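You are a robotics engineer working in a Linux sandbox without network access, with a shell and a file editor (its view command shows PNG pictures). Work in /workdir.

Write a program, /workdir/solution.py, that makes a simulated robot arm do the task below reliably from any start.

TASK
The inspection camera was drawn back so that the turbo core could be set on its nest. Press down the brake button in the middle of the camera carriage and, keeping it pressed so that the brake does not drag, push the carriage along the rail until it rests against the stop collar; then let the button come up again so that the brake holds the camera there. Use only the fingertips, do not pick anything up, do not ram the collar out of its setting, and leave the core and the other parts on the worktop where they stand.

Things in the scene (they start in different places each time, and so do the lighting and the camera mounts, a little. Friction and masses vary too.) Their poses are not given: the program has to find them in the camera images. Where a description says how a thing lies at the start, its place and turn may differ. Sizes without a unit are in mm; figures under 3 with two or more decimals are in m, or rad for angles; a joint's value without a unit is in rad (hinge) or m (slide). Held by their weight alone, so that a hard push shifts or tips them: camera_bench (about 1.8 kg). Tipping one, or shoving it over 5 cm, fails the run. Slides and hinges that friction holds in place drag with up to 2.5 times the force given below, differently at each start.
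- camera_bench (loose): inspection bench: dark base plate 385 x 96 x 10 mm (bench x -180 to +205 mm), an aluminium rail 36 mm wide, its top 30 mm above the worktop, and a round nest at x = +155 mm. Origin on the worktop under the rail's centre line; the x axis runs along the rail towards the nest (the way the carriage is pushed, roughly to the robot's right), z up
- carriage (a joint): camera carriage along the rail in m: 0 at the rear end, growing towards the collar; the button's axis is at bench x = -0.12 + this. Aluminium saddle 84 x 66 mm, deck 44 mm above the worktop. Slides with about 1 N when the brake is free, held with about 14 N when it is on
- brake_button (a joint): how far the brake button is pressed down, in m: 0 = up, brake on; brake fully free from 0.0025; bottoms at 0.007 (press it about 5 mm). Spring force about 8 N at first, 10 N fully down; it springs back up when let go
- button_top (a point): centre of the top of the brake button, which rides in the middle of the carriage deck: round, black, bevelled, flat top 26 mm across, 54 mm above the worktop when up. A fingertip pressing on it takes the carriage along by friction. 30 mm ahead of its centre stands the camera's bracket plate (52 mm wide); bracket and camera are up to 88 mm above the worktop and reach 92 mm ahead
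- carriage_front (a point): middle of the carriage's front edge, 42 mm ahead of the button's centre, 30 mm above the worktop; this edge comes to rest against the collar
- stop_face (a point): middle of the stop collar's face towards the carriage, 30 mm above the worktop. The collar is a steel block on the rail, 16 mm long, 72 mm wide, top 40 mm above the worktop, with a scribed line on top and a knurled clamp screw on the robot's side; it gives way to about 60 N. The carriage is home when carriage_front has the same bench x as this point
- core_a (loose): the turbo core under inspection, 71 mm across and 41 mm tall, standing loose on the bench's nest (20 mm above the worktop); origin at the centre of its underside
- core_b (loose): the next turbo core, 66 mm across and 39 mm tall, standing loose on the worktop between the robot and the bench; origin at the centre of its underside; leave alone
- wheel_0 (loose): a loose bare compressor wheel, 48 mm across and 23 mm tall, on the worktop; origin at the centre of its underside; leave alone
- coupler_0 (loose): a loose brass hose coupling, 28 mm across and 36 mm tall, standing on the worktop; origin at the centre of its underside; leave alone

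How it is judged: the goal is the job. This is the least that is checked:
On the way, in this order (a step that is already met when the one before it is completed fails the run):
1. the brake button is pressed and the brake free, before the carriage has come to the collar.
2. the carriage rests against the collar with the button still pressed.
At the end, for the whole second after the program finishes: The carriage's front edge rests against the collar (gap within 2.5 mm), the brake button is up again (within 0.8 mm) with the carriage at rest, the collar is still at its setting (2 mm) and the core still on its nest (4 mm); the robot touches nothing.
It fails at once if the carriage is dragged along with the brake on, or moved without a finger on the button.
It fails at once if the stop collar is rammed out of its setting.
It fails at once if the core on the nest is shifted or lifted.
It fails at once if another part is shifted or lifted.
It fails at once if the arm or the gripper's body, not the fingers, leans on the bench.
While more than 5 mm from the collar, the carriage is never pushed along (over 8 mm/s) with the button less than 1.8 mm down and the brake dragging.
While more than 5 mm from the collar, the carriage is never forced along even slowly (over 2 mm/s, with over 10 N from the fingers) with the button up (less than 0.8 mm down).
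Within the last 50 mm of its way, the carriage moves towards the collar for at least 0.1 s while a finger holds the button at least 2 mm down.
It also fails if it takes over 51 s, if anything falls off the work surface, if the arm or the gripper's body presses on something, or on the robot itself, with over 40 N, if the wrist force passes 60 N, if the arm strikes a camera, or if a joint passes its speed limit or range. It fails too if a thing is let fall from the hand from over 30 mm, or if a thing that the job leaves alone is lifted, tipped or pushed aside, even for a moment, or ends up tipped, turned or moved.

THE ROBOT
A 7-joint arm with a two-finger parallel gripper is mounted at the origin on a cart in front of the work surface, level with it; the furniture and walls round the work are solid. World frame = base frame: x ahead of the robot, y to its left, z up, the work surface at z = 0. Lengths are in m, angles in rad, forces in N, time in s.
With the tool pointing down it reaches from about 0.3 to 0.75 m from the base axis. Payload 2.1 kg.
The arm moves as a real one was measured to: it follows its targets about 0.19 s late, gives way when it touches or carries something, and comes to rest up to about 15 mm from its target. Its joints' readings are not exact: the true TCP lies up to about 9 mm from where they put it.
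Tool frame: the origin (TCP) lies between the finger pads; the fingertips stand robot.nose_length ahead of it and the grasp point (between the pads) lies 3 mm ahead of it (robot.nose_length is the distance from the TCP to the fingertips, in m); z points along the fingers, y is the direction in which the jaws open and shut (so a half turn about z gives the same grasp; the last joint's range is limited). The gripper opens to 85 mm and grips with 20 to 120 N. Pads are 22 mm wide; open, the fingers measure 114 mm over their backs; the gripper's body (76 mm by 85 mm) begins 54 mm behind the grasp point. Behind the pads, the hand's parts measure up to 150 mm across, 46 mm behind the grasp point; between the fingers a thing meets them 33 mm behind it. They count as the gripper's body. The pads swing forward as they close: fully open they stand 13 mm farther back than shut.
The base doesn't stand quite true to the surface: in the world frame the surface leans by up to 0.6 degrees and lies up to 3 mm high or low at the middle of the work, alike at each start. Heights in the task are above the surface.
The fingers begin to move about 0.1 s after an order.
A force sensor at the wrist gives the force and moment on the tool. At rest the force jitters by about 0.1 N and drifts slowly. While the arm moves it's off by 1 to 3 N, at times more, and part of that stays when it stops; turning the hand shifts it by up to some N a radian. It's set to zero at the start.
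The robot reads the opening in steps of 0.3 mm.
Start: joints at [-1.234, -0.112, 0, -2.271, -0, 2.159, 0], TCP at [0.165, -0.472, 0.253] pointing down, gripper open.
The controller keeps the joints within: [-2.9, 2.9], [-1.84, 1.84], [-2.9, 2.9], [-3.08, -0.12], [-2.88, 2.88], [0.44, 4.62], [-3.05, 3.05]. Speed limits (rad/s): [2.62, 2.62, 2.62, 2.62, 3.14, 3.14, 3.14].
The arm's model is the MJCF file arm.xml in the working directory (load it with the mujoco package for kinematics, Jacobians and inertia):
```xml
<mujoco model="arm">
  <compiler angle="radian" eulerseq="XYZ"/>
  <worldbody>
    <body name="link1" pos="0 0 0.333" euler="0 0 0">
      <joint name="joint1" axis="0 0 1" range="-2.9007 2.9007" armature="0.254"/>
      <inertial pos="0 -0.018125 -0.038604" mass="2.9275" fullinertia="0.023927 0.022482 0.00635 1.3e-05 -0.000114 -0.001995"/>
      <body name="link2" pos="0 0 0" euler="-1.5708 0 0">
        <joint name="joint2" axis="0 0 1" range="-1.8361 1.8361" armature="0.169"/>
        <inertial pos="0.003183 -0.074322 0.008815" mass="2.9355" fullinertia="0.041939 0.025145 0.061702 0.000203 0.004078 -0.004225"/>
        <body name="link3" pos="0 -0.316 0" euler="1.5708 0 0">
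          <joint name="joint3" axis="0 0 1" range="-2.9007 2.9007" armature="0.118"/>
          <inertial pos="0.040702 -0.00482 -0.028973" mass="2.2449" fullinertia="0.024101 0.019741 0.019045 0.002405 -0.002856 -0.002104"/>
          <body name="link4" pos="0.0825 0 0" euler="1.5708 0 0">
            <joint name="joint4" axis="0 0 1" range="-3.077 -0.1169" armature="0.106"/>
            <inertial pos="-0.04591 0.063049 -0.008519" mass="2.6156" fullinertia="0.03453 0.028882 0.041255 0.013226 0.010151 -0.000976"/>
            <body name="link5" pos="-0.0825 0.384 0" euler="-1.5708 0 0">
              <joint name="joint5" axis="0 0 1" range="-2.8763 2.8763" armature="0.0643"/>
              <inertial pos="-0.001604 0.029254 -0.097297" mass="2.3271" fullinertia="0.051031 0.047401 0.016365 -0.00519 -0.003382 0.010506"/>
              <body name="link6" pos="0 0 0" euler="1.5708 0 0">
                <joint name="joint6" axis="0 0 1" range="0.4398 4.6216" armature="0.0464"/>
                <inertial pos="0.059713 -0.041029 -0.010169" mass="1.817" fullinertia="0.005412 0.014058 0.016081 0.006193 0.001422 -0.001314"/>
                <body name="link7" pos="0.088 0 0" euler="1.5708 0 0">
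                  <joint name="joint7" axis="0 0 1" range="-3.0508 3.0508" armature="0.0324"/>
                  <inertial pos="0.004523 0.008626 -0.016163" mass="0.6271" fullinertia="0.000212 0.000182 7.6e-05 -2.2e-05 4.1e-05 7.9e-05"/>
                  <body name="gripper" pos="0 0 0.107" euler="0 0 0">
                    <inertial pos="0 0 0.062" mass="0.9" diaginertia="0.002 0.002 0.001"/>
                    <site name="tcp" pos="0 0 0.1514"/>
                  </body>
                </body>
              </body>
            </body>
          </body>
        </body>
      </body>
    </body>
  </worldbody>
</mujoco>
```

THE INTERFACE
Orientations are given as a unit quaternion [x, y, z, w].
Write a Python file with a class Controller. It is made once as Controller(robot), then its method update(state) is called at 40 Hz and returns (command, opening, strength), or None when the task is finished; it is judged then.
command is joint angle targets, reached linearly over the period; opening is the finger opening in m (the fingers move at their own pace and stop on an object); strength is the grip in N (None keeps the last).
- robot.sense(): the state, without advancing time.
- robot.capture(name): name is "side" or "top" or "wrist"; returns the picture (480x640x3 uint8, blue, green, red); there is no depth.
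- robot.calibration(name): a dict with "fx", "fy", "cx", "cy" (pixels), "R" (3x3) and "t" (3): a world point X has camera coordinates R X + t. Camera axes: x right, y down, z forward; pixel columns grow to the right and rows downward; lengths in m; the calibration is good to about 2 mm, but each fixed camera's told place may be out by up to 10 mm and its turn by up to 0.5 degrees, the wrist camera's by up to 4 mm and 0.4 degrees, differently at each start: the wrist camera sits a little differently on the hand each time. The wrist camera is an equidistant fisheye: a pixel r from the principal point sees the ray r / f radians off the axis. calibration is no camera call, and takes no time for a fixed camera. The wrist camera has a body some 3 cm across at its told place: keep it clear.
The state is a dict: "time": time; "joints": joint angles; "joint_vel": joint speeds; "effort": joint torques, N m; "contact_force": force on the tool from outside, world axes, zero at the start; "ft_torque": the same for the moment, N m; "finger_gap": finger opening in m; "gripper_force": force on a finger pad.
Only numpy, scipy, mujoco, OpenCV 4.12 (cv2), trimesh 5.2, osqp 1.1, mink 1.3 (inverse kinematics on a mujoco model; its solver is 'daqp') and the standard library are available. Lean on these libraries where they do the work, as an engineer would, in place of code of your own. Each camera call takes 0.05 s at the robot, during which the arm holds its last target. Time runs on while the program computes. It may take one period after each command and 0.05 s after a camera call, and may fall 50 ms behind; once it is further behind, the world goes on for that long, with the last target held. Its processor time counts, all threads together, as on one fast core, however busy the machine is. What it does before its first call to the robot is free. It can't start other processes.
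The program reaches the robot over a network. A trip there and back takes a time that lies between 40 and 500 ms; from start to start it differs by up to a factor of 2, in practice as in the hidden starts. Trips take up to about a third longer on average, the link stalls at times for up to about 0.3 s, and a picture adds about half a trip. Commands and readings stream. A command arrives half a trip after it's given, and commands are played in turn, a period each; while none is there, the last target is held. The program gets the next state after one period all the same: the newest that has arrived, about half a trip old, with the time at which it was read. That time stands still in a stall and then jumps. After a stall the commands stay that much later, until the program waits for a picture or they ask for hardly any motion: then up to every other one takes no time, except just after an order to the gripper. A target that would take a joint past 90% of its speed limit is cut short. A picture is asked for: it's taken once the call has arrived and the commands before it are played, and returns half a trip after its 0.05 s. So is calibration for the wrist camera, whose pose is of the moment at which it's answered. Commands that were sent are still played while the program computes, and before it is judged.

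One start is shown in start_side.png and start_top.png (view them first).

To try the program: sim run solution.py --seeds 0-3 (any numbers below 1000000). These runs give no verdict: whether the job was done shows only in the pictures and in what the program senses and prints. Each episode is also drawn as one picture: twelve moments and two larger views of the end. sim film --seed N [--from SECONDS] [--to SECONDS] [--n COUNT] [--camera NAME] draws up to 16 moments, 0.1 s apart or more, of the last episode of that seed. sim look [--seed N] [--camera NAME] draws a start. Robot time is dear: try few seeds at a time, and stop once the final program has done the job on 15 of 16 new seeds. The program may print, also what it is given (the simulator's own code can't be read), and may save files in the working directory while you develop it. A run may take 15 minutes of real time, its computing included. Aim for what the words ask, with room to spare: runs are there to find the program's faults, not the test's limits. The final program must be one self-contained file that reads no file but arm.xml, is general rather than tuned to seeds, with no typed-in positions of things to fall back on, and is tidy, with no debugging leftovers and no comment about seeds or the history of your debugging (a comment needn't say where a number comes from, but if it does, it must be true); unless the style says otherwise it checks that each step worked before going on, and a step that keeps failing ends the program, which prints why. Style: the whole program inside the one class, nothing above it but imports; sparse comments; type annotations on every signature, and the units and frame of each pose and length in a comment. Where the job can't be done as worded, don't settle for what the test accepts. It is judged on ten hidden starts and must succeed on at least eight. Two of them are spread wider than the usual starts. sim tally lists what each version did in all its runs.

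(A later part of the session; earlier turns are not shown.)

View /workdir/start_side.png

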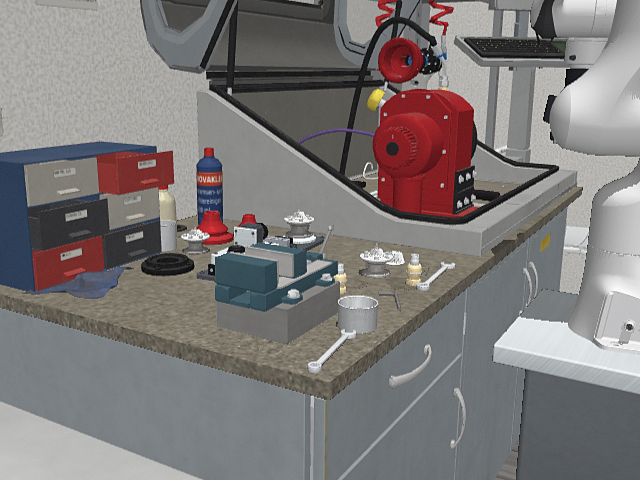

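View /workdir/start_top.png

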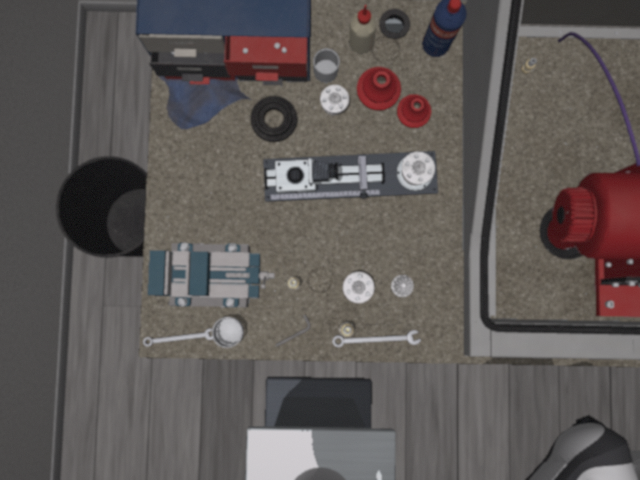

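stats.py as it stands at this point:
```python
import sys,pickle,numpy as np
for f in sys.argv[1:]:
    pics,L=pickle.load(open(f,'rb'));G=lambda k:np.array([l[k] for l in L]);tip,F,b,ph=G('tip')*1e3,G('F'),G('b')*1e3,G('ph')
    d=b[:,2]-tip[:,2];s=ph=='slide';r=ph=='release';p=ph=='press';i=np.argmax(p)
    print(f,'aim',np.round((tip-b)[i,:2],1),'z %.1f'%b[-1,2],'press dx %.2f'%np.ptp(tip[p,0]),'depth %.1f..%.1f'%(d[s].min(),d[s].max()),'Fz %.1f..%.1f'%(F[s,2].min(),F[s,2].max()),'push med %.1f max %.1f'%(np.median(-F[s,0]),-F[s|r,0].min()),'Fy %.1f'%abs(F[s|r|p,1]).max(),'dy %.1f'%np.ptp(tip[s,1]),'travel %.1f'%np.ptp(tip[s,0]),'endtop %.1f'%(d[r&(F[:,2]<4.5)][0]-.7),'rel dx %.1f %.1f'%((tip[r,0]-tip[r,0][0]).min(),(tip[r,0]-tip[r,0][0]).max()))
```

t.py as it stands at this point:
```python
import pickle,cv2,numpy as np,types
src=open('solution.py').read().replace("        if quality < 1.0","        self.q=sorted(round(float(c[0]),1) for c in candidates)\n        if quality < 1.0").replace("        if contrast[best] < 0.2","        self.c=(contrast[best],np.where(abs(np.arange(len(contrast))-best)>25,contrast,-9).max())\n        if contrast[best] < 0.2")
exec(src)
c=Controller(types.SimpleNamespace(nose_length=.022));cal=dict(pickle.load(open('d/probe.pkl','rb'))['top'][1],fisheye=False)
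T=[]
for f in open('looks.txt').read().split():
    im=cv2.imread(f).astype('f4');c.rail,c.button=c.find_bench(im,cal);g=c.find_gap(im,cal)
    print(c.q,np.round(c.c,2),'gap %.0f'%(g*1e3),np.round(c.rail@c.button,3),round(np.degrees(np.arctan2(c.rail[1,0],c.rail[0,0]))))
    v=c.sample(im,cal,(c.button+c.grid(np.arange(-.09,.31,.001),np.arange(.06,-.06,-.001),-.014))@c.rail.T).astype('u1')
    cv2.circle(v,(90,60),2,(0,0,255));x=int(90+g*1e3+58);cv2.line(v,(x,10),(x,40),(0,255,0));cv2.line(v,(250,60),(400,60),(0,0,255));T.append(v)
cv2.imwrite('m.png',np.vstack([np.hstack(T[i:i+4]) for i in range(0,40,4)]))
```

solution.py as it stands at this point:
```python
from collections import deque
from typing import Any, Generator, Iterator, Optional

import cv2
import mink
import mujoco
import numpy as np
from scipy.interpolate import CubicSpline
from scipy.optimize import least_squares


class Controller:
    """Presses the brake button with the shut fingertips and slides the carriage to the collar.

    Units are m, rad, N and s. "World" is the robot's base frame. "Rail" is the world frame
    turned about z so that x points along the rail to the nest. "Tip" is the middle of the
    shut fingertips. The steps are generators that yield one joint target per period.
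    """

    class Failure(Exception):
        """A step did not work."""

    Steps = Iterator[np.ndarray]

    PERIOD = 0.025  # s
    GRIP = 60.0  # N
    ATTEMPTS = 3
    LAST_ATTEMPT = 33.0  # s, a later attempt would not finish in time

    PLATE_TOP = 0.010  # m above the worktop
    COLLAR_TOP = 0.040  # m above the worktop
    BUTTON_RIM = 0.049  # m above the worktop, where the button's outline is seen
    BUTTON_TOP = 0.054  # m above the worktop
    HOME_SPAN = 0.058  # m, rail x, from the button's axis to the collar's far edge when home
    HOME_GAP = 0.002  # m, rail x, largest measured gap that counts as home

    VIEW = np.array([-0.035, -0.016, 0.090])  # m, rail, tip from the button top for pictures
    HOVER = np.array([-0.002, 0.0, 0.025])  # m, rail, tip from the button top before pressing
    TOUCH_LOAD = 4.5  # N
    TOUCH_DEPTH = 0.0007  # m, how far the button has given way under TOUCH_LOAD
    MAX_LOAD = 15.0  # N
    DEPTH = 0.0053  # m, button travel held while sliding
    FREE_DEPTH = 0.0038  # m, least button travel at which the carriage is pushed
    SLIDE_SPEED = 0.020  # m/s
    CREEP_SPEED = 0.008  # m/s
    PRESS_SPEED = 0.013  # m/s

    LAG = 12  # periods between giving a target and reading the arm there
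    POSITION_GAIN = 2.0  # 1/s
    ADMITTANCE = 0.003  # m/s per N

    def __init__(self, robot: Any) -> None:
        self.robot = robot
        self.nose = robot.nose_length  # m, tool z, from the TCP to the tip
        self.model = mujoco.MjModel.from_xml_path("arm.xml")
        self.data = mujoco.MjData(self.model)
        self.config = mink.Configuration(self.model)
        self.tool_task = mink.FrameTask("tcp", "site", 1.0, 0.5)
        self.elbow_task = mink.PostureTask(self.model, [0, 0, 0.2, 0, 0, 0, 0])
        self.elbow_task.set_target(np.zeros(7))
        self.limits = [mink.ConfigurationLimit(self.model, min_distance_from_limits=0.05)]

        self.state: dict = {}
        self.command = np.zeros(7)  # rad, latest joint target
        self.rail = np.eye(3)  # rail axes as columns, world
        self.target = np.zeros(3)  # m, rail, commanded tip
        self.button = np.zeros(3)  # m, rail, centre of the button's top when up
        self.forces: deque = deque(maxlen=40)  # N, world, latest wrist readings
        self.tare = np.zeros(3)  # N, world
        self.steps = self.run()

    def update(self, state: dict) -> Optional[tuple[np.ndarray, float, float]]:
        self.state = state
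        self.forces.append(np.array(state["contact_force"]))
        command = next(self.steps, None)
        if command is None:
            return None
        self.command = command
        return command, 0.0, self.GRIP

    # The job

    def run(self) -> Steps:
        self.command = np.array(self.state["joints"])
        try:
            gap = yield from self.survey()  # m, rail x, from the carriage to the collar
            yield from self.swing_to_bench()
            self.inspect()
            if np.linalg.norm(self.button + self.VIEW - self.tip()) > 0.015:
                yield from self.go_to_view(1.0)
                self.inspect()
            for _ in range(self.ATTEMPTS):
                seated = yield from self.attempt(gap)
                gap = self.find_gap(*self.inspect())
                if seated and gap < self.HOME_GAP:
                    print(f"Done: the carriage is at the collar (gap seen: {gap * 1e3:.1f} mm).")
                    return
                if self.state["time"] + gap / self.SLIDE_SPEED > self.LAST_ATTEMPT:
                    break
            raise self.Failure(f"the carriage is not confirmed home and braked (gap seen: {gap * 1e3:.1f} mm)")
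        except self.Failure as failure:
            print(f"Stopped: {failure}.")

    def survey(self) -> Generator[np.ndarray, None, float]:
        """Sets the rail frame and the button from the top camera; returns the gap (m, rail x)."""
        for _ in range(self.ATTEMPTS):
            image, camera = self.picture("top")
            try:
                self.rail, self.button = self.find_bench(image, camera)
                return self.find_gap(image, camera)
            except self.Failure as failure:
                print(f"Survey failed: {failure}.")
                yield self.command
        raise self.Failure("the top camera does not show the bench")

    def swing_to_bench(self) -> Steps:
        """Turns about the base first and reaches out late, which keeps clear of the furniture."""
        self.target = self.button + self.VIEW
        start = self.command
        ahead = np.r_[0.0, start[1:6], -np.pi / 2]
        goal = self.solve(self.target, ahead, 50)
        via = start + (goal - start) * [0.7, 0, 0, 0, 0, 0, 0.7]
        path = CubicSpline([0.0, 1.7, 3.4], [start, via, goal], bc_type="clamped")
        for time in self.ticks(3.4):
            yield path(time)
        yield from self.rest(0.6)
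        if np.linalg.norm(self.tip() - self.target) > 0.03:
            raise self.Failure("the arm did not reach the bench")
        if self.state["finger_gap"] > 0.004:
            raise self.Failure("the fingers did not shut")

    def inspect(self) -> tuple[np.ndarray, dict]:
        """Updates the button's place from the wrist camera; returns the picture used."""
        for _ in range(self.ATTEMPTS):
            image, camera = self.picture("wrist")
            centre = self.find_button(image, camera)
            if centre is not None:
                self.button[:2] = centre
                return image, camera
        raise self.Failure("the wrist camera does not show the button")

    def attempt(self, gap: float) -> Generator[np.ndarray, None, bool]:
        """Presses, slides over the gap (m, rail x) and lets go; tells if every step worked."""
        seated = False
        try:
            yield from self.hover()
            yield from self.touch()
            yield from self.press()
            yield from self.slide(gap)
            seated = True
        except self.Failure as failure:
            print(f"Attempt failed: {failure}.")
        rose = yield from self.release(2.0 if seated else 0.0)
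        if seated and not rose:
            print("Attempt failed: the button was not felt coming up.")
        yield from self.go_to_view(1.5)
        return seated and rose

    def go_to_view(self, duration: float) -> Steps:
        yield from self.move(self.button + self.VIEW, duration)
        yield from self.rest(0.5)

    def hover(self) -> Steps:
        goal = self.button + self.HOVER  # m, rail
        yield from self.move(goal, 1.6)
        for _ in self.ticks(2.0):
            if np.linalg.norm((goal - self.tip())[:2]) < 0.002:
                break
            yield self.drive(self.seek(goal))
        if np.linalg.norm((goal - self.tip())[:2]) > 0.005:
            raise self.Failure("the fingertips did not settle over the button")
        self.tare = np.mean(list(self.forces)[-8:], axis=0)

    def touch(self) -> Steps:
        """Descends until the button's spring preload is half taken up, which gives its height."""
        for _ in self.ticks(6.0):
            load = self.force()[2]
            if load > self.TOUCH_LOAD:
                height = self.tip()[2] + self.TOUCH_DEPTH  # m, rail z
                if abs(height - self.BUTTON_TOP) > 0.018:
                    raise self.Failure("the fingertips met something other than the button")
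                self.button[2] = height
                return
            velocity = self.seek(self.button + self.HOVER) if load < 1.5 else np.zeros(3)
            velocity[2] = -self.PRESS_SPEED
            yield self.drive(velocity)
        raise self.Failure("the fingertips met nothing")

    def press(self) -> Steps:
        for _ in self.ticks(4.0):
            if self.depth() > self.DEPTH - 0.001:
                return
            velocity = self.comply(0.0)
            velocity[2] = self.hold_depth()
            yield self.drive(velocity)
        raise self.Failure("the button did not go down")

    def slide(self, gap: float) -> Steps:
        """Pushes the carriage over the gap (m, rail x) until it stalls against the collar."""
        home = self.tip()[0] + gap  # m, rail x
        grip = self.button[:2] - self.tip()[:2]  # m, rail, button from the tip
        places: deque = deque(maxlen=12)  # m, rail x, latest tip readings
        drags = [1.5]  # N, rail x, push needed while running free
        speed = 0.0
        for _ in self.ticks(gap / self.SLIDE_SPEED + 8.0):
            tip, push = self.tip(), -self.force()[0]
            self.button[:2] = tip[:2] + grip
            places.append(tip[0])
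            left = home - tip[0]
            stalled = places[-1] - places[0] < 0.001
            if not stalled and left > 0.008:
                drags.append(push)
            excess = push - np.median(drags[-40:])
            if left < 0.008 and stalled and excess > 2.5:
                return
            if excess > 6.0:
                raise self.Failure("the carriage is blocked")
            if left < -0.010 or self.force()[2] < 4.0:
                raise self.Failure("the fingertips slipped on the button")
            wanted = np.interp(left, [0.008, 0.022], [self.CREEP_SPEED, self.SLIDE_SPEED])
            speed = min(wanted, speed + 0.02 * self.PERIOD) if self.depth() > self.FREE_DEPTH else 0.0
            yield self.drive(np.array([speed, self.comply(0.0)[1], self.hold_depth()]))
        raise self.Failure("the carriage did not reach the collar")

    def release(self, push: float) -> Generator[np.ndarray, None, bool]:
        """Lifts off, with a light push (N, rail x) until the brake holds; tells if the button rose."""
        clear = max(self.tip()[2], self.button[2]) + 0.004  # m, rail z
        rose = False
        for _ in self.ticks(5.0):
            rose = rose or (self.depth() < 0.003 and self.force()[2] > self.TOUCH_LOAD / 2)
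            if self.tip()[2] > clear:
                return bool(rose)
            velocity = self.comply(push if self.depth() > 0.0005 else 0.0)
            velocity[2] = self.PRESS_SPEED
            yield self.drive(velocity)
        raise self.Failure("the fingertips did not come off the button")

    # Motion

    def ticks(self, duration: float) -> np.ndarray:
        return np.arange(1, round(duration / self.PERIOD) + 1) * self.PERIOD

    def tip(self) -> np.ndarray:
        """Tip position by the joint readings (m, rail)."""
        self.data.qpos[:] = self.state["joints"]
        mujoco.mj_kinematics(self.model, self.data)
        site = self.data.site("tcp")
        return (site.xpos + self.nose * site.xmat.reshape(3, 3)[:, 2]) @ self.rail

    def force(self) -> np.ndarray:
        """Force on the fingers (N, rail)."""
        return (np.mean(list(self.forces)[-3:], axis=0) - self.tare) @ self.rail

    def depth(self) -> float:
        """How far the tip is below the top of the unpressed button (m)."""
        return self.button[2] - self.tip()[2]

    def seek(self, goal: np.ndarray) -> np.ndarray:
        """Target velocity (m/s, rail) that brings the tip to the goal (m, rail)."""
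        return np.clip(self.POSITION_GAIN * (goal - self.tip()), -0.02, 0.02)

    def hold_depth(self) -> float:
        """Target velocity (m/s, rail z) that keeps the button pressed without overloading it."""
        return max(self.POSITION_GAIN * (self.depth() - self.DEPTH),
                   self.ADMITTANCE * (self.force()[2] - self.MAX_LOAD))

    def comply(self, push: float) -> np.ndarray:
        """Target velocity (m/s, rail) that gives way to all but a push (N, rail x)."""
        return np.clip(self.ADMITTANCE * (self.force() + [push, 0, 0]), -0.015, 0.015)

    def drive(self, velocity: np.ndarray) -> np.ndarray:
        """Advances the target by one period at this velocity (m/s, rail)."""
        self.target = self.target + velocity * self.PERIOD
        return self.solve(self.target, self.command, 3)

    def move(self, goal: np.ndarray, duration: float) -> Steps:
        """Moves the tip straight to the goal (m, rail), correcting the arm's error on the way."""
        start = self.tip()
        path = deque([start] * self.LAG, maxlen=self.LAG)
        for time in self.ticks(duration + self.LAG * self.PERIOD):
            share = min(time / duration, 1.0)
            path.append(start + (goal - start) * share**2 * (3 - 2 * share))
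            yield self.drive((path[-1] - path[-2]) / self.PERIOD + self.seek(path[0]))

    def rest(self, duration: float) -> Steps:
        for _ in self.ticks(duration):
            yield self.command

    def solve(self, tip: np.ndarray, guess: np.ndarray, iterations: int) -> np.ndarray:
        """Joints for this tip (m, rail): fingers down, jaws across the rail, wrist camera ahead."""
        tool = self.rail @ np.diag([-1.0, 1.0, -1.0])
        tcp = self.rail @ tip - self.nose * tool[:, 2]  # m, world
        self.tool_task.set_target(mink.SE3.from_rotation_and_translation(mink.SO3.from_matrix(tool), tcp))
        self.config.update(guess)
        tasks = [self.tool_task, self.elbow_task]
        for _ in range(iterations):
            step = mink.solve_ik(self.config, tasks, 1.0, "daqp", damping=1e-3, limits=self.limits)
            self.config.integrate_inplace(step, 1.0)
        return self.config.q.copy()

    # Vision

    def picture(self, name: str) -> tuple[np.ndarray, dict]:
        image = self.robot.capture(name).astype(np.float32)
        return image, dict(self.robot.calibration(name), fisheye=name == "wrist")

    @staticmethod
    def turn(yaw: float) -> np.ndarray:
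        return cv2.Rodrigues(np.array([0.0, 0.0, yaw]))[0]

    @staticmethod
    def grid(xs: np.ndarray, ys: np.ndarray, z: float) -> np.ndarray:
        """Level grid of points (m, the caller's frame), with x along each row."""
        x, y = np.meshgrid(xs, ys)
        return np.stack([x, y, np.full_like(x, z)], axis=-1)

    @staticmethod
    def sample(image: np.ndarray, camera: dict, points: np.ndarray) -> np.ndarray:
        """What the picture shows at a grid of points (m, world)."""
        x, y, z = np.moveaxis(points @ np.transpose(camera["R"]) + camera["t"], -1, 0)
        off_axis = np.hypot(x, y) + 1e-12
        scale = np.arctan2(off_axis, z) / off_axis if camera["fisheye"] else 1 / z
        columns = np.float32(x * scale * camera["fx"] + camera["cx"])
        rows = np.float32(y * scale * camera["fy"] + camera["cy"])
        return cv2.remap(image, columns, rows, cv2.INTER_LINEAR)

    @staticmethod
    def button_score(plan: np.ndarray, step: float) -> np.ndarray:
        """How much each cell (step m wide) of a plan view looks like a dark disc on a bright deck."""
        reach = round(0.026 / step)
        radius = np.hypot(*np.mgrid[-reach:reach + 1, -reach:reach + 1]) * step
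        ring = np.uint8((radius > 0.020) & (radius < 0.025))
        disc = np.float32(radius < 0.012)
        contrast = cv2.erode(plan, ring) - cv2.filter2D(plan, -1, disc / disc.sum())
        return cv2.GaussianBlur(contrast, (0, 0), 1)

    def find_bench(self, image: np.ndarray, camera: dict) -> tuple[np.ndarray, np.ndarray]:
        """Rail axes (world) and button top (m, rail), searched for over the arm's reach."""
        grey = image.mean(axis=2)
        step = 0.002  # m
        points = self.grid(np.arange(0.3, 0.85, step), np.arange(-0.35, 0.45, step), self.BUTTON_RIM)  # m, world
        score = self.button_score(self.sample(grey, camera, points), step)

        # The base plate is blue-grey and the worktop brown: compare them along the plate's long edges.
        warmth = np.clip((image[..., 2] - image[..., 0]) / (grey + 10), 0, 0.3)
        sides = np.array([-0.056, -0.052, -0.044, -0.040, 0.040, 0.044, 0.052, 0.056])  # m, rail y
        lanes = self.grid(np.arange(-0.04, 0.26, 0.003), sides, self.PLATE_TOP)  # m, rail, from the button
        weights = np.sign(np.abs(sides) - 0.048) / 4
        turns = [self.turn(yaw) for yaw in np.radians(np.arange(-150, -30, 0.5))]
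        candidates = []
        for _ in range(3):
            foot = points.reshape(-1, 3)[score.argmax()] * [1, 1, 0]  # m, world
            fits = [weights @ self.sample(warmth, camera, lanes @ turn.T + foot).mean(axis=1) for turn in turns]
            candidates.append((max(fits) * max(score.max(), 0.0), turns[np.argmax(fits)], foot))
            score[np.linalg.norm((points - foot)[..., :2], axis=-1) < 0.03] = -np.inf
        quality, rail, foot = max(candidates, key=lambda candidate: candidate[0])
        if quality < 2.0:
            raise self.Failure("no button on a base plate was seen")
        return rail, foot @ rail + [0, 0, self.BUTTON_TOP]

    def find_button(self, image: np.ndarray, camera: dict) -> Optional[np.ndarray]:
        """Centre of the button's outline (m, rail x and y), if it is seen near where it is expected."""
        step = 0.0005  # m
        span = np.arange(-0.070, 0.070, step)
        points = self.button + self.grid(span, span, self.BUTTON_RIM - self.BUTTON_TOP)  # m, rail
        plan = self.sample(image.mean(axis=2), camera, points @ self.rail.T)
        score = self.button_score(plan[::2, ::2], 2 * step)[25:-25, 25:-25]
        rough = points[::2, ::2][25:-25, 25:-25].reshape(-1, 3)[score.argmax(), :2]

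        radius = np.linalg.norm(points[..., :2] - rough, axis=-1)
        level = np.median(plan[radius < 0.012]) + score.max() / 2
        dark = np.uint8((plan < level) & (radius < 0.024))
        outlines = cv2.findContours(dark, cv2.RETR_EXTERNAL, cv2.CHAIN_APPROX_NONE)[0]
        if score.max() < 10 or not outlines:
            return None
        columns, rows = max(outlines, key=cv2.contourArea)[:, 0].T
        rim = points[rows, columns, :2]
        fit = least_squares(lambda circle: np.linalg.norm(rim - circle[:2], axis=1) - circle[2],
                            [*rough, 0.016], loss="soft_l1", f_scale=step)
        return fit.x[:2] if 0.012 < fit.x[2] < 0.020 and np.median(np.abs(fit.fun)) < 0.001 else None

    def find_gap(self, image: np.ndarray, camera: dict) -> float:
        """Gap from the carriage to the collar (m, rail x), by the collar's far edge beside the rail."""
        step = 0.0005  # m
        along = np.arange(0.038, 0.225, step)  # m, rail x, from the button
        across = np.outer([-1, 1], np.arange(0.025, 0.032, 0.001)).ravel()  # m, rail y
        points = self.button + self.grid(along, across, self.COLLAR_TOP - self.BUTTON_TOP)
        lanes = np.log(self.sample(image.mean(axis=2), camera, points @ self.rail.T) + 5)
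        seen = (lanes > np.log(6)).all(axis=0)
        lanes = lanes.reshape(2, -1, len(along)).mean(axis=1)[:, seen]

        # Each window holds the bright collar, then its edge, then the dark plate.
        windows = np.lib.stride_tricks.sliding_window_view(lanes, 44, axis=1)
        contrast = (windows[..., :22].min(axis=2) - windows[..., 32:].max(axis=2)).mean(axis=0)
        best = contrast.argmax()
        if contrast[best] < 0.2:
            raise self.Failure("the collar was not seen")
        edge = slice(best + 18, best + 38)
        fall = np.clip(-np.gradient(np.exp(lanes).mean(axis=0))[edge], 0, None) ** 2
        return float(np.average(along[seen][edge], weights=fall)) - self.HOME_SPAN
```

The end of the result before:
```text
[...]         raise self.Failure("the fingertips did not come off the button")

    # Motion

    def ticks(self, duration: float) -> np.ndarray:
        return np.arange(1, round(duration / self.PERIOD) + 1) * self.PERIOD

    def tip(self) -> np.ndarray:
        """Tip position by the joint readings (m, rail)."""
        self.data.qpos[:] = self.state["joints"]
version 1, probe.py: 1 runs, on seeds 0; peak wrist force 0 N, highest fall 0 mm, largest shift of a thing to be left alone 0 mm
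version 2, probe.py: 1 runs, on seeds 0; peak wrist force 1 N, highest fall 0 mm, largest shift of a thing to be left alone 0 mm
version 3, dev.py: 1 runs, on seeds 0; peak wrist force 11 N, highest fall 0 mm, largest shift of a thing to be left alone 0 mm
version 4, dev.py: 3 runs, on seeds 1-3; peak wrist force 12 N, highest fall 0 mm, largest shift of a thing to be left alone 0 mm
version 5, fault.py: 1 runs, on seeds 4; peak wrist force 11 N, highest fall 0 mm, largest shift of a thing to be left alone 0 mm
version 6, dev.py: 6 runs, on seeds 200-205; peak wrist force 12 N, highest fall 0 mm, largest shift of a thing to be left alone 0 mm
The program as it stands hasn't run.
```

```bash
cd /workdir; mkdir -p d/old; mv d/r_* d/old; cat solution.py logtail.py | cmp - dev.py; sim run dev.py --seeds 206-210 | grep -v -e drawn -e "button shift"; python stats.py d/r_*; sim run solution.py --seeds 211-215; sim tally | tail -3; python -c "
import pickle,glob,cv2,numpy as np
P=[pickle.load(open(f,'rb'))[0] for f in sorted(glob.glob('d/r_*'))]
B=[cv2.imread(glob.glob(f'pics/film_*_{s}.png')[0])[675:1015,170:430] for s in range(211,216)]
cv2.imwrite('m.png',np.vstack([np.hstack([p[-1][0][:340,190:450] for p in P]),np.hstack(B)]))"
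```

View /workdir/m.png

```text
seed 206: ran (25.92 s, 0.13 s of it while the program computed)
  peaks (forces smoothed over 0.04 s; joint_speed as a share of its limit): {'wrist_N': 10.62, 'joint_speed': 0.29}
  printed:
    gap 97.6 t 0.0 [0.674 0.078 0.054] yaw -103.0
    gap -1.4 t 24.4 [ 0.6636 -0.0259  0.0596] yaw -103.0
    Done: the carriage is at the collar (gap seen: -1.4 mm).
    d/r_12855.pkl
seed 207: ran (26.4 s, 0.13 s of it while the program computed)
  peaks (forces smoothed over 0.04 s; joint_speed as a share of its limit): {'wrist_N': 10.58, 'joint_speed': 0.3}
  printed:
    gap 103.6 t 0.0 [0.618 0.086 0.054] yaw -96.5
    gap -0.7 t 24.7 [ 0.6231 -0.025   0.0589] yaw -96.5
    Done: the carriage is at the collar (gap seen: -0.7 mm).
    d/r_51638.pkl
seed 208: ran (25.74 s, 0.14 s of it while the program computed)
  peaks (forces smoothed over 0.04 s; joint_speed as a share of its limit): {'wrist_N': 10.69, 'joint_speed': 0.31}
  printed:
    gap 83.4 t 0.0 [0.624 0.11  0.054] yaw -97.5
    gap 0.9 t 24.1 [0.6192 0.0196 0.0591] yaw -97.5
    Done: the carriage is at the collar (gap seen: 0.9 mm).
    d/r_31428.pkl
seed 209: ran (25.75 s, 0.14 s of it while the program computed)
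  peaks (forces smoothed over 0.04 s; joint_speed as a share of its limit): {'wrist_N': 10.6, 'joint_speed': 0.3}
  printed:
    gap 95.6 t 0.0 [0.66  0.088 0.054] yaw -111.5
    gap 0.4 t 24.2 [0.6346 0.0025 0.0594] yaw -111.5
    Done: the carriage is at the collar (gap seen: 0.4 mm).
    d/r_21283.pkl
seed 210: ran (25.17 s, 0.16 s of it while the program computed)
  peaks (forces smoothed over 0.04 s; joint_speed as a share of its limit): {'wrist_N': 10.54, 'joint_speed': 0.31}
  printed:
    gap 85.1 t 0.0 [0.656 0.12  0.054] yaw -95.5
    gap 0.5 t 23.5 [0.6541 0.0486 0.0597] yaw -95.5
    Done: the carriage is at the collar (gap seen: 0.5 mm).
    d/r_01929.pkl
5 run
d/r_01929.pkl aim [-1.8  0.2] z 59.7 press dx 0.05 depth 4.4..7.0 Fz 8.8..10.9 push med 1.3 max 4.4 Fy 3.1 dy 1.1 travel 86.5 endtop 0.5 rel dx -0.1 0.1
d/r_12855.pkl aim [-2.2  0.7] z 59.6 press dx 0.04 depth 4.4..6.9 Fz 8.4..10.7 push med 1.9 max 5.1 Fy 2.5 dy 1.4 travel 100.7 endtop 0.5 rel dx -0.2 0.1
d/r_21283.pkl aim [-2.   0.1] z 59.4 press dx 0.06 depth 4.3..6.9 Fz 8.1..10.2 push med 1.8 max 5.2 Fy 1.7 dy 0.4 travel 97.7 endtop 0.8 rel dx -0.2 0.4
d/r_31428.pkl aim [-1.7  1.1] z 59.1 press dx 0.05 depth 4.3..7.1 Fz 8.7..10.8 push med 2.0 max 6.1 Fy 2.3 dy 0.7 travel 86.1 endtop 0.5 rel dx -0.2 0.1
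d/r_51638.pkl aim [-1.7  0.9] z 58.9 press dx 0.07 depth 4.4..7.0 Fz 8.8..10.7 push med 1.8 max 5.7 Fy 2.4 dy 1.4 travel 104.3 endtop 0.6 rel dx -0.2 0.1
seed 211: ran (26.39 s, 0.08 s of it while the program computed)
  peaks (forces smoothed over 0.04 s; joint_speed as a share of its limit): {'wrist_N': 10.76, 'joint_speed': 0.32}
  printed:
    Done: the carriage is at the collar (gap seen: 0.3 mm).
seed 212: ran (2.19 s, 0.19 s of it while the program computed)
  peaks (forces smoothed over 0.04 s; joint_speed as a share of its limit): {'wrist_N': 0.09, 'joint_speed': 0.0}
  printed:
    Survey failed: no button on a base plate was seen.
    Survey failed: no button on a base plate was seen.
    Survey failed: no button on a base plate was seen.
    Stopped: the top camera does not show the bench.
seed 213: ran (24.6 s, 0.08 s of it while the program computed)
  peaks (forces smoothed over 0.04 s; joint_speed as a share of its limit): {'wrist_N': 10.72, 'joint_speed': 0.3}
  printed:
    Done: the carriage is at the collar (gap seen: 0.6 mm).
seed 214: ran (29.15 s, 0.09 s of it while the program computed)
  peaks (forces smoothed over 0.04 s; joint_speed as a share of its limit): {'wrist_N': 10.81, 'joint_speed': 0.29}
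  printed:
    Done: the carriage is at the collar (gap seen: -0.2 mm).
seed 215: ran (27.43 s, 0.09 s of it while the program computed)
  peaks (forces smoothed over 0.04 s; joint_speed as a share of its limit): {'wrist_N': 10.47, 'joint_speed': 0.29}
  printed:
    Done: the carriage is at the collar (gap seen: -0.0 mm).
seed 211 drawn, picture: /workdir/pics/film_23_211.png
seed 212 drawn, picture: /workdir/pics/film_23_212.png
seed 213 drawn, picture: /workdir/pics/film_23_213.png
seed 214 drawn, picture: /workdir/pics/film_23_214.png
seed 215 drawn, picture: /workdir/pics/film_23_215.png
5 run
version 5, fault.py: 1 runs, on seeds 4; peak wrist force 11 N, highest fall 0 mm, largest shift of a thing to be left alone 0 mm
version 6, dev.py: 11 runs, on seeds 200-210; peak wrist force 12 N, highest fall 0 mm, largest shift of a thing to be left alone 0 mm
version 7, solution.py as it stands: 5 runs, on seeds 211-215; peak wrist force 11 N, highest fall 0 mm, largest shift of a thing to be left alone 0 mm
```

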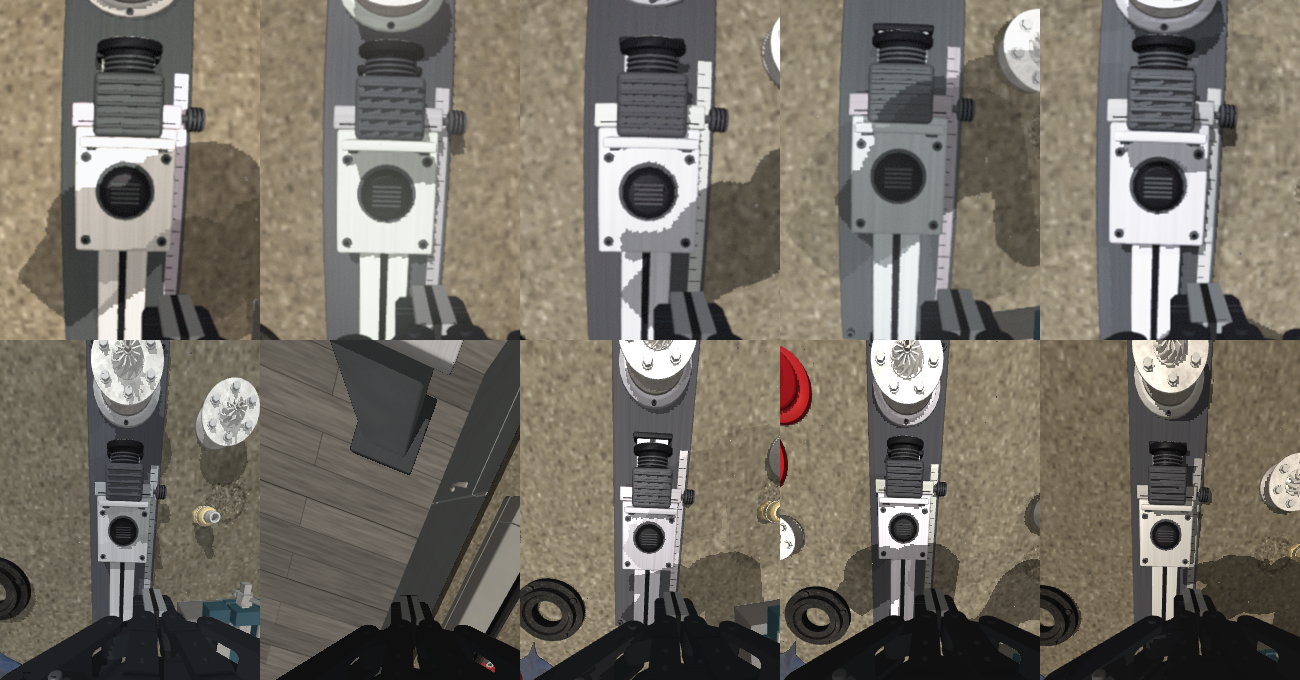

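```bash
cd /workdir; f=$(sim look --seed 212 --camera top | awk '{print $2}'); echo $f >> looks.txt; python -c "
import cv2;cv2.imwrite('m.png',cv2.resize(cv2.imread('$f')[40:380,130:500],None,fx=3,fy=3,interpolation=cv2.INTER_CUBIC))"; for s in $(seq 300 398); do sim look --seed $s --camera top; done | awk '{print $2}' >> looks.txt; wc -l looks.txt
```

View /workdir/m.png

```text
140 looks.txt
```

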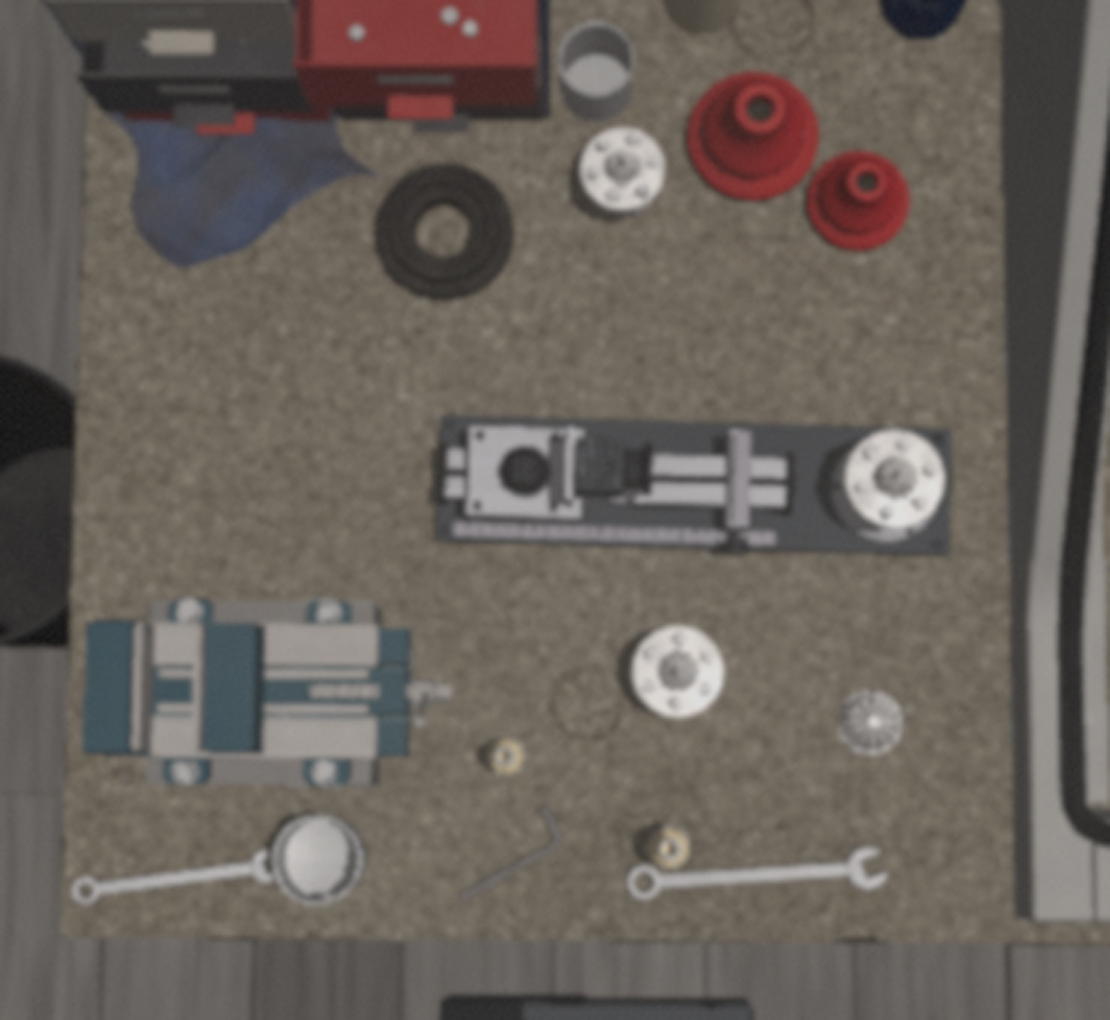

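```bash
cd /workdir; cp solution.py prev.py; python - <<'E'
s=open('solution.py').read()
def R(a,b):
    global s
    assert s.count(a)==1,a
    s=s.replace(a,b)
a=s.index("        reach = round(0.026");b=s.index("        return cv2.GaussianBlur(contrast")
s=s[:a]+'''        reach = round(0.024 / step)
        y, x = np.mgrid[-reach:reach + 1, -reach:reach + 1] * step  # m, from the cell
        radius = np.hypot(x, y)
        sector = np.round(np.arctan2(y, x) * 6 / np.pi) % 12
        ring = (radius > 0.019) & (radius < 0.024)
        masks = [radius < 0.015] + [ring & (sector == index) for index in range(12)]
        disc, *deck = [cv2.filter2D(plan, -1, mask / mask.sum()) for mask in masks]
        # The darkest third of the ring is left out, as the bracket may hide or shade it.
        contrast = np.sort(deck, axis=0)[4] - disc
'''+s[b:]
R('''        level = np.median(plan[radius < 0.012]) + score.max() / 2
''','''        deck = np.percentile(plan[(radius > 0.021) & (radius < 0.025)], 5)
        level = (np.median(plan[radius < 0.012]) + deck) / 2
''')
R("        for _ in range(3):\n            foot","        for _ in range(6):\n            foot")
open('solution.py','w').write(s)
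E
cat > t.py <<'E'
import pickle,cv2,numpy as np,types,glob,prev,time
src=open('solution.py').read().replace("        if quality < ","        self.q=sorted(float(c[0]) for c in candidates)\n        if quality < ").replace("        if contrast[best] < 0.2","        self.c=(contrast[best],np.where(abs(np.arange(len(contrast))-best)>25,contrast,-9).max())\n        if contrast[best] < 0.2")
exec(src);np.set_printoptions(precision=2,suppress=True)
rb=types.SimpleNamespace(nose_length=.022);c=Controller(rb);o=prev.Controller(rb);cal=dict(pickle.load(open('d/probe.pkl','rb'))['top'][1],fisheye=False)
T=[];S=[]
for f in open('looks.txt').read().split():
    im=cv2.imread(f).astype('f4')
    try: c.rail,c.button=c.find_bench(im,cal);g=c.find_gap(im,cal)
    except Exception as e: print('NEW FAIL',f,e,c.q,c.c);continue
    try: o.rail,o.button=o.find_bench(im,cal);dg=g-o.find_gap(im,cal);db=np.linalg.norm(o.rail@o.button-c.rail@c.button)
    except Exception as e: print('old fail',f,e);dg=db=0
    S.append([c.q[-1],c.q[-2],c.q[-1]/c.q[-2],*c.c,c.c[0]-c.c[1],g*1e3,dg*1e3,db*1e3])
    v=c.sample(im,cal,(c.button+c.grid(np.arange(400)*.001-.09,.06-np.arange(120)*.001,-.014))@c.rail.T).astype('u1')
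    cv2.circle(v,(90,60),2,(0,0,255));x=int(90+g*1e3+58);cv2.line(v,(x,10),(x,40),(0,255,0));cv2.line(v,(250,60),(400,60),(0,0,255));T.append(v)
S=np.array(S);print('q1 q2 ratio c1 c2 dc gap dgap dbutton');print(S.min(0),S.max(0),S.mean(0),sep='\n')
I=[40,*np.argsort(S[:,2])[:7],*np.argsort(S[:,5])[:8],*np.argsort(-S[:,8])[:8]]
cv2.imwrite('m.png',np.vstack([np.hstack([T[k] for k in I[i:i+4]]) for i in range(0,24,4)]))
for f in glob.glob('d/r_*')+glob.glob('d/old/r_*'):
    P,L=pickle.load(open(f,'rb'));im=P[0][0].astype('f4');c.rail,c.button=c.find_bench(im,P[0][1]);g=c.find_gap(im,P[0][1])
    out=[]
    for im,cam,r,b in P[1:]:
        c.rail=o.rail=r;c.button=o.button=b;out.append(np.linalg.norm(c.find_button(im.astype('f4'),cam)-o.find_button(im.astype('f4'),cam))*1e3)
    print('gap-travel %.1f'%(1e3*(g-np.ptp([l['tip'][0] for l in L if l['ph']=='slide']))),np.array(out))
E
python t.py
```

View /workdir/m.png

```text
q1 q2 ratio c1 c2 dc gap dgap dbutton
[ 8.53  0.73  4.14  0.34 -0.02  0.12 61.47 -2.    0.  ]
[ 25.25   2.89  26.02   0.91   0.36   0.89 117.03  10.09  10.2 ]
[16.84  1.67 10.82  0.56  0.05  0.51 90.77  0.38  0.51]
gap-travel -1.4 [0.83 0.61 0.27]
gap-travel 1.3 [0.14 0.26 0.07]
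gap-travel -2.1 [0.46 0.59 0.52]
gap-travel -2.7 [0.61 0.61 0.36]
gap-travel -0.6 [0.06 0.18 0.17]
gap-travel -0.7 [0.68 0.6  0.47]
gap-travel -0.5 [0.07 0.22 0.08]
gap-travel -2.0 [0.67 0.06]
gap-travel -1.5 [0.12 0.06 0.03]
gap-travel -2.7 [0.05 0.27 0.12]
gap-travel -0.8 [0.68 0.55]
```

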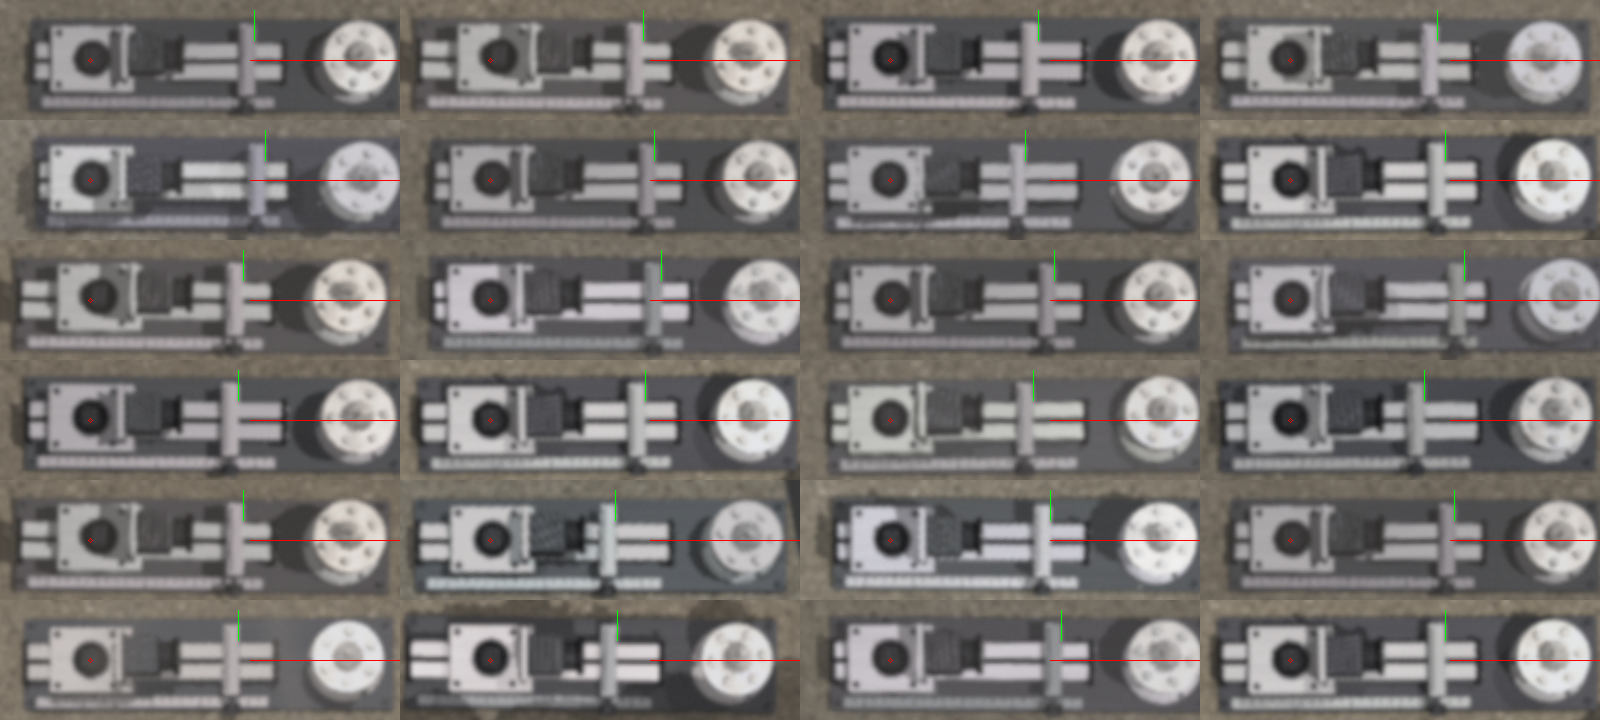

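```bash
cd /workdir; python - <<'E'
s=open('solution.py').read()
def R(a,b):
    global s
    assert s.count(a)==1,a
    s=s.replace(a,b)
R('''        # The darkest third of the ring is left out, as the bracket may hide or shade it.
        contrast = np.sort(deck, axis=0)[4] - disc
''','''        # The darker half of the ring is averaged, as the bracket may hide or shade a part of it.
        contrast = np.sort(deck, axis=0)[:6].mean(axis=0) - disc
''')
open('solution.py','w').write(s)
t=open('t.py').read()
t=t.replace("exec(src)","src=src.replace('        return fit.x[:2] if','        print(\"r %.1f res %.2f;\"%(fit.x[2]*1e3,1e3*np.median(abs(fit.fun))),end=\" \")\\n        return fit.x[:2] if');exec(src)").replace("cv2.imwrite('m.png'","print([int(k+100 if k<40 else 212 if k==40 else k+259) for k in I]);cv2.imwrite('m.png'")
open('t.py','w').write(t)
E
python t.py
```

View /workdir/m.png

```text
q1 q2 ratio c1 c2 dc gap dgap dbutton
[ 7.01  0.72  3.81  0.34 -0.02  0.14 61.47 -1.98  0.  ]
[ 22.56   4.53  19.93   0.92   0.33   0.87 115.55   2.32   2.83]
[14.72  2.07  7.81  0.56  0.05  0.51 90.46  0.07  0.16]
[212, 212, 362, 381, 364, 114, 393, 372, 384, 212, 364, 341, 354, 362, 329, 310, 130, 303, 305, 132, 212, 330, 101, 311]
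r 19.1 res 0.13; r 19.1 res 0.20; r 18.4 res 0.28; gap-travel -1.4 [0.83 0.59 0.27]
r 18.9 res 0.21; r 18.8 res 0.22; r 18.3 res 0.30; gap-travel -0.7 [0.13 0.26 0.07]
r 18.8 res 0.24; r 18.8 res 0.13; r 18.8 res 0.16; gap-travel -2.1 [0.61 0.59 0.52]
r 19.3 res 0.13; r 19.2 res 0.11; r 18.8 res 0.13; gap-travel -2.7 [0.61 0.61 0.36]
r 18.8 res 0.22; r 18.8 res 0.24; r 18.3 res 0.20; gap-travel -2.6 [0.06 0.18 0.18]
r 19.1 res 0.14; r 19.0 res 0.14; r 18.6 res 0.14; gap-travel -0.7 [0.68 0.6  0.48]
r 18.1 res 0.26; r 17.9 res 0.19; r 17.6 res 0.30; gap-travel -0.5 [0.07 0.22 0.08]
r 19.0 res 0.11; r 18.5 res 0.11; gap-travel -2.0 [0.67 0.06]
r 18.0 res 0.19; r 18.1 res 0.21; r 17.5 res 0.22; gap-travel -1.5 [0.11 0.06 0.03]
r 18.0 res 0.22; r 18.3 res 0.20; r 17.7 res 0.22; gap-travel -0.8 [0.06 0.27 0.12]
r 18.9 res 0.16; r 18.4 res 0.16; gap-travel -0.8 [0.68 0.55]
```

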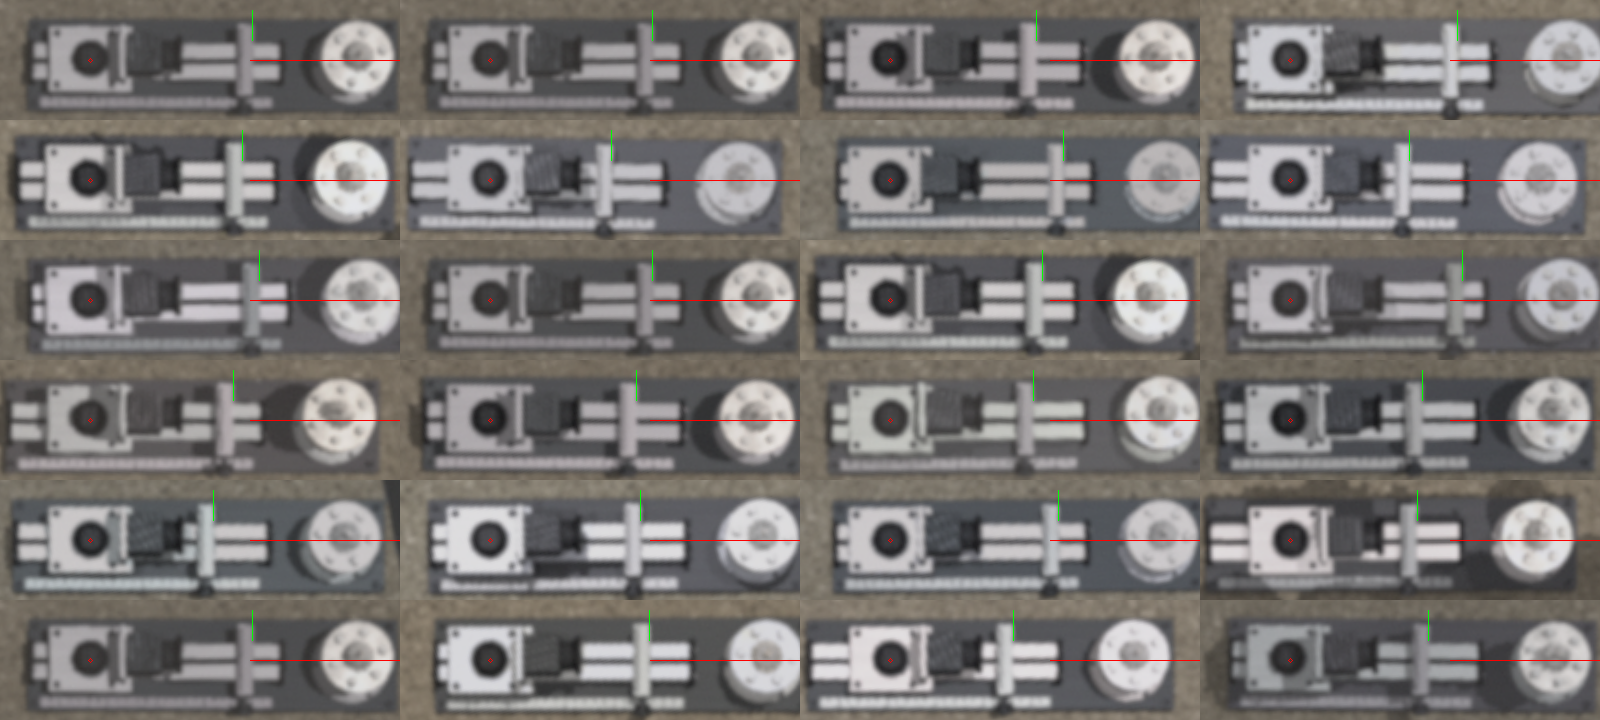

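```bash
cd /workdir; sed -i 's/0.012 < fit.x\[2\] < 0.020/0.014 < fit.x[2] < 0.022/' solution.py; grep -n "fit.x\[2\]" solution.py; mv d/r_* d/old; cat solution.py logtail.py > dev.py; for s in 212 354; do sim run dev.py --seeds $s; done; python stats.py d/r_*;  python -c "
import pickle,glob,cv2,numpy as np
P=[pickle.load(open(f,'rb'))[0] for f in sorted(glob.glob('d/r_*'))]
cv2.imwrite('m.png',np.hstack([p[k][0][:340,190:450] for p in P for k in(1,-1)]))"
```

View /workdir/m.png

```text
385:        return fit.x[:2] if 0.014 < fit.x[2] < 0.022 and np.median(np.abs(fit.fun)) < 0.001 else None
seed 212: ran (26.97 s, 0.3 s of it while the program computed)
  peaks (forces smoothed over 0.04 s; joint_speed as a share of its limit): {'wrist_N': 10.86, 'joint_speed': 0.29}
  printed:
    gap 107.5 t 0.0 [0.64  0.054 0.054] yaw -91.5
    button shift [-0.3  8.6]
    button shift [-0.1 -0.6]
    button shift [1.  0.2]
    gap 0.1 t 25.3 [ 0.6445 -0.0551  0.059 ] yaw -91.5
    Done: the carriage is at the collar (gap seen: 0.1 mm).
    d/r_68500.pkl
seed 212 drawn, picture: /workdir/pics/film_24_212.png
1 run
seed 354: ran (29.37 s, 0.27 s of it while the program computed)
  peaks (forces smoothed over 0.04 s; joint_speed as a share of its limit): {'wrist_N': 11.87, 'joint_speed': 0.28}
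  printed:
    gap 86.4 t 0.0 [0.686 0.046 0.054] yaw -87.0
    button shift [ 2.5 13.4]
    button shift [-0.3 -0.1]
    button shift [ 1.4 -0. ]
    gap -0.7 t 27.7 [ 0.703  -0.0444  0.0597] yaw -87.0
    Done: the carriage is at the collar (gap seen: -0.7 mm).
    d/r_44115.pkl
seed 354 drawn, picture: /workdir/pics/film_25_354.png
1 run
d/r_44115.pkl aim [-2.7  1.3] z 59.7 press dx 0.04 depth 3.3..6.9 Fz 8.2..11.5 push med 1.2 max 5.0 Fy 3.0 dy 1.0 travel 87.5 endtop 0.1 rel dx -0.1 0.1
d/r_68500.pkl aim [-1.3 -0.2] z 59.0 press dx 0.12 depth 4.3..7.0 Fz 8.6..10.6 push med 1.8 max 5.4 Fy 3.8 dy 0.9 travel 108.4 endtop 0.5 rel dx -0.1 0.1
```

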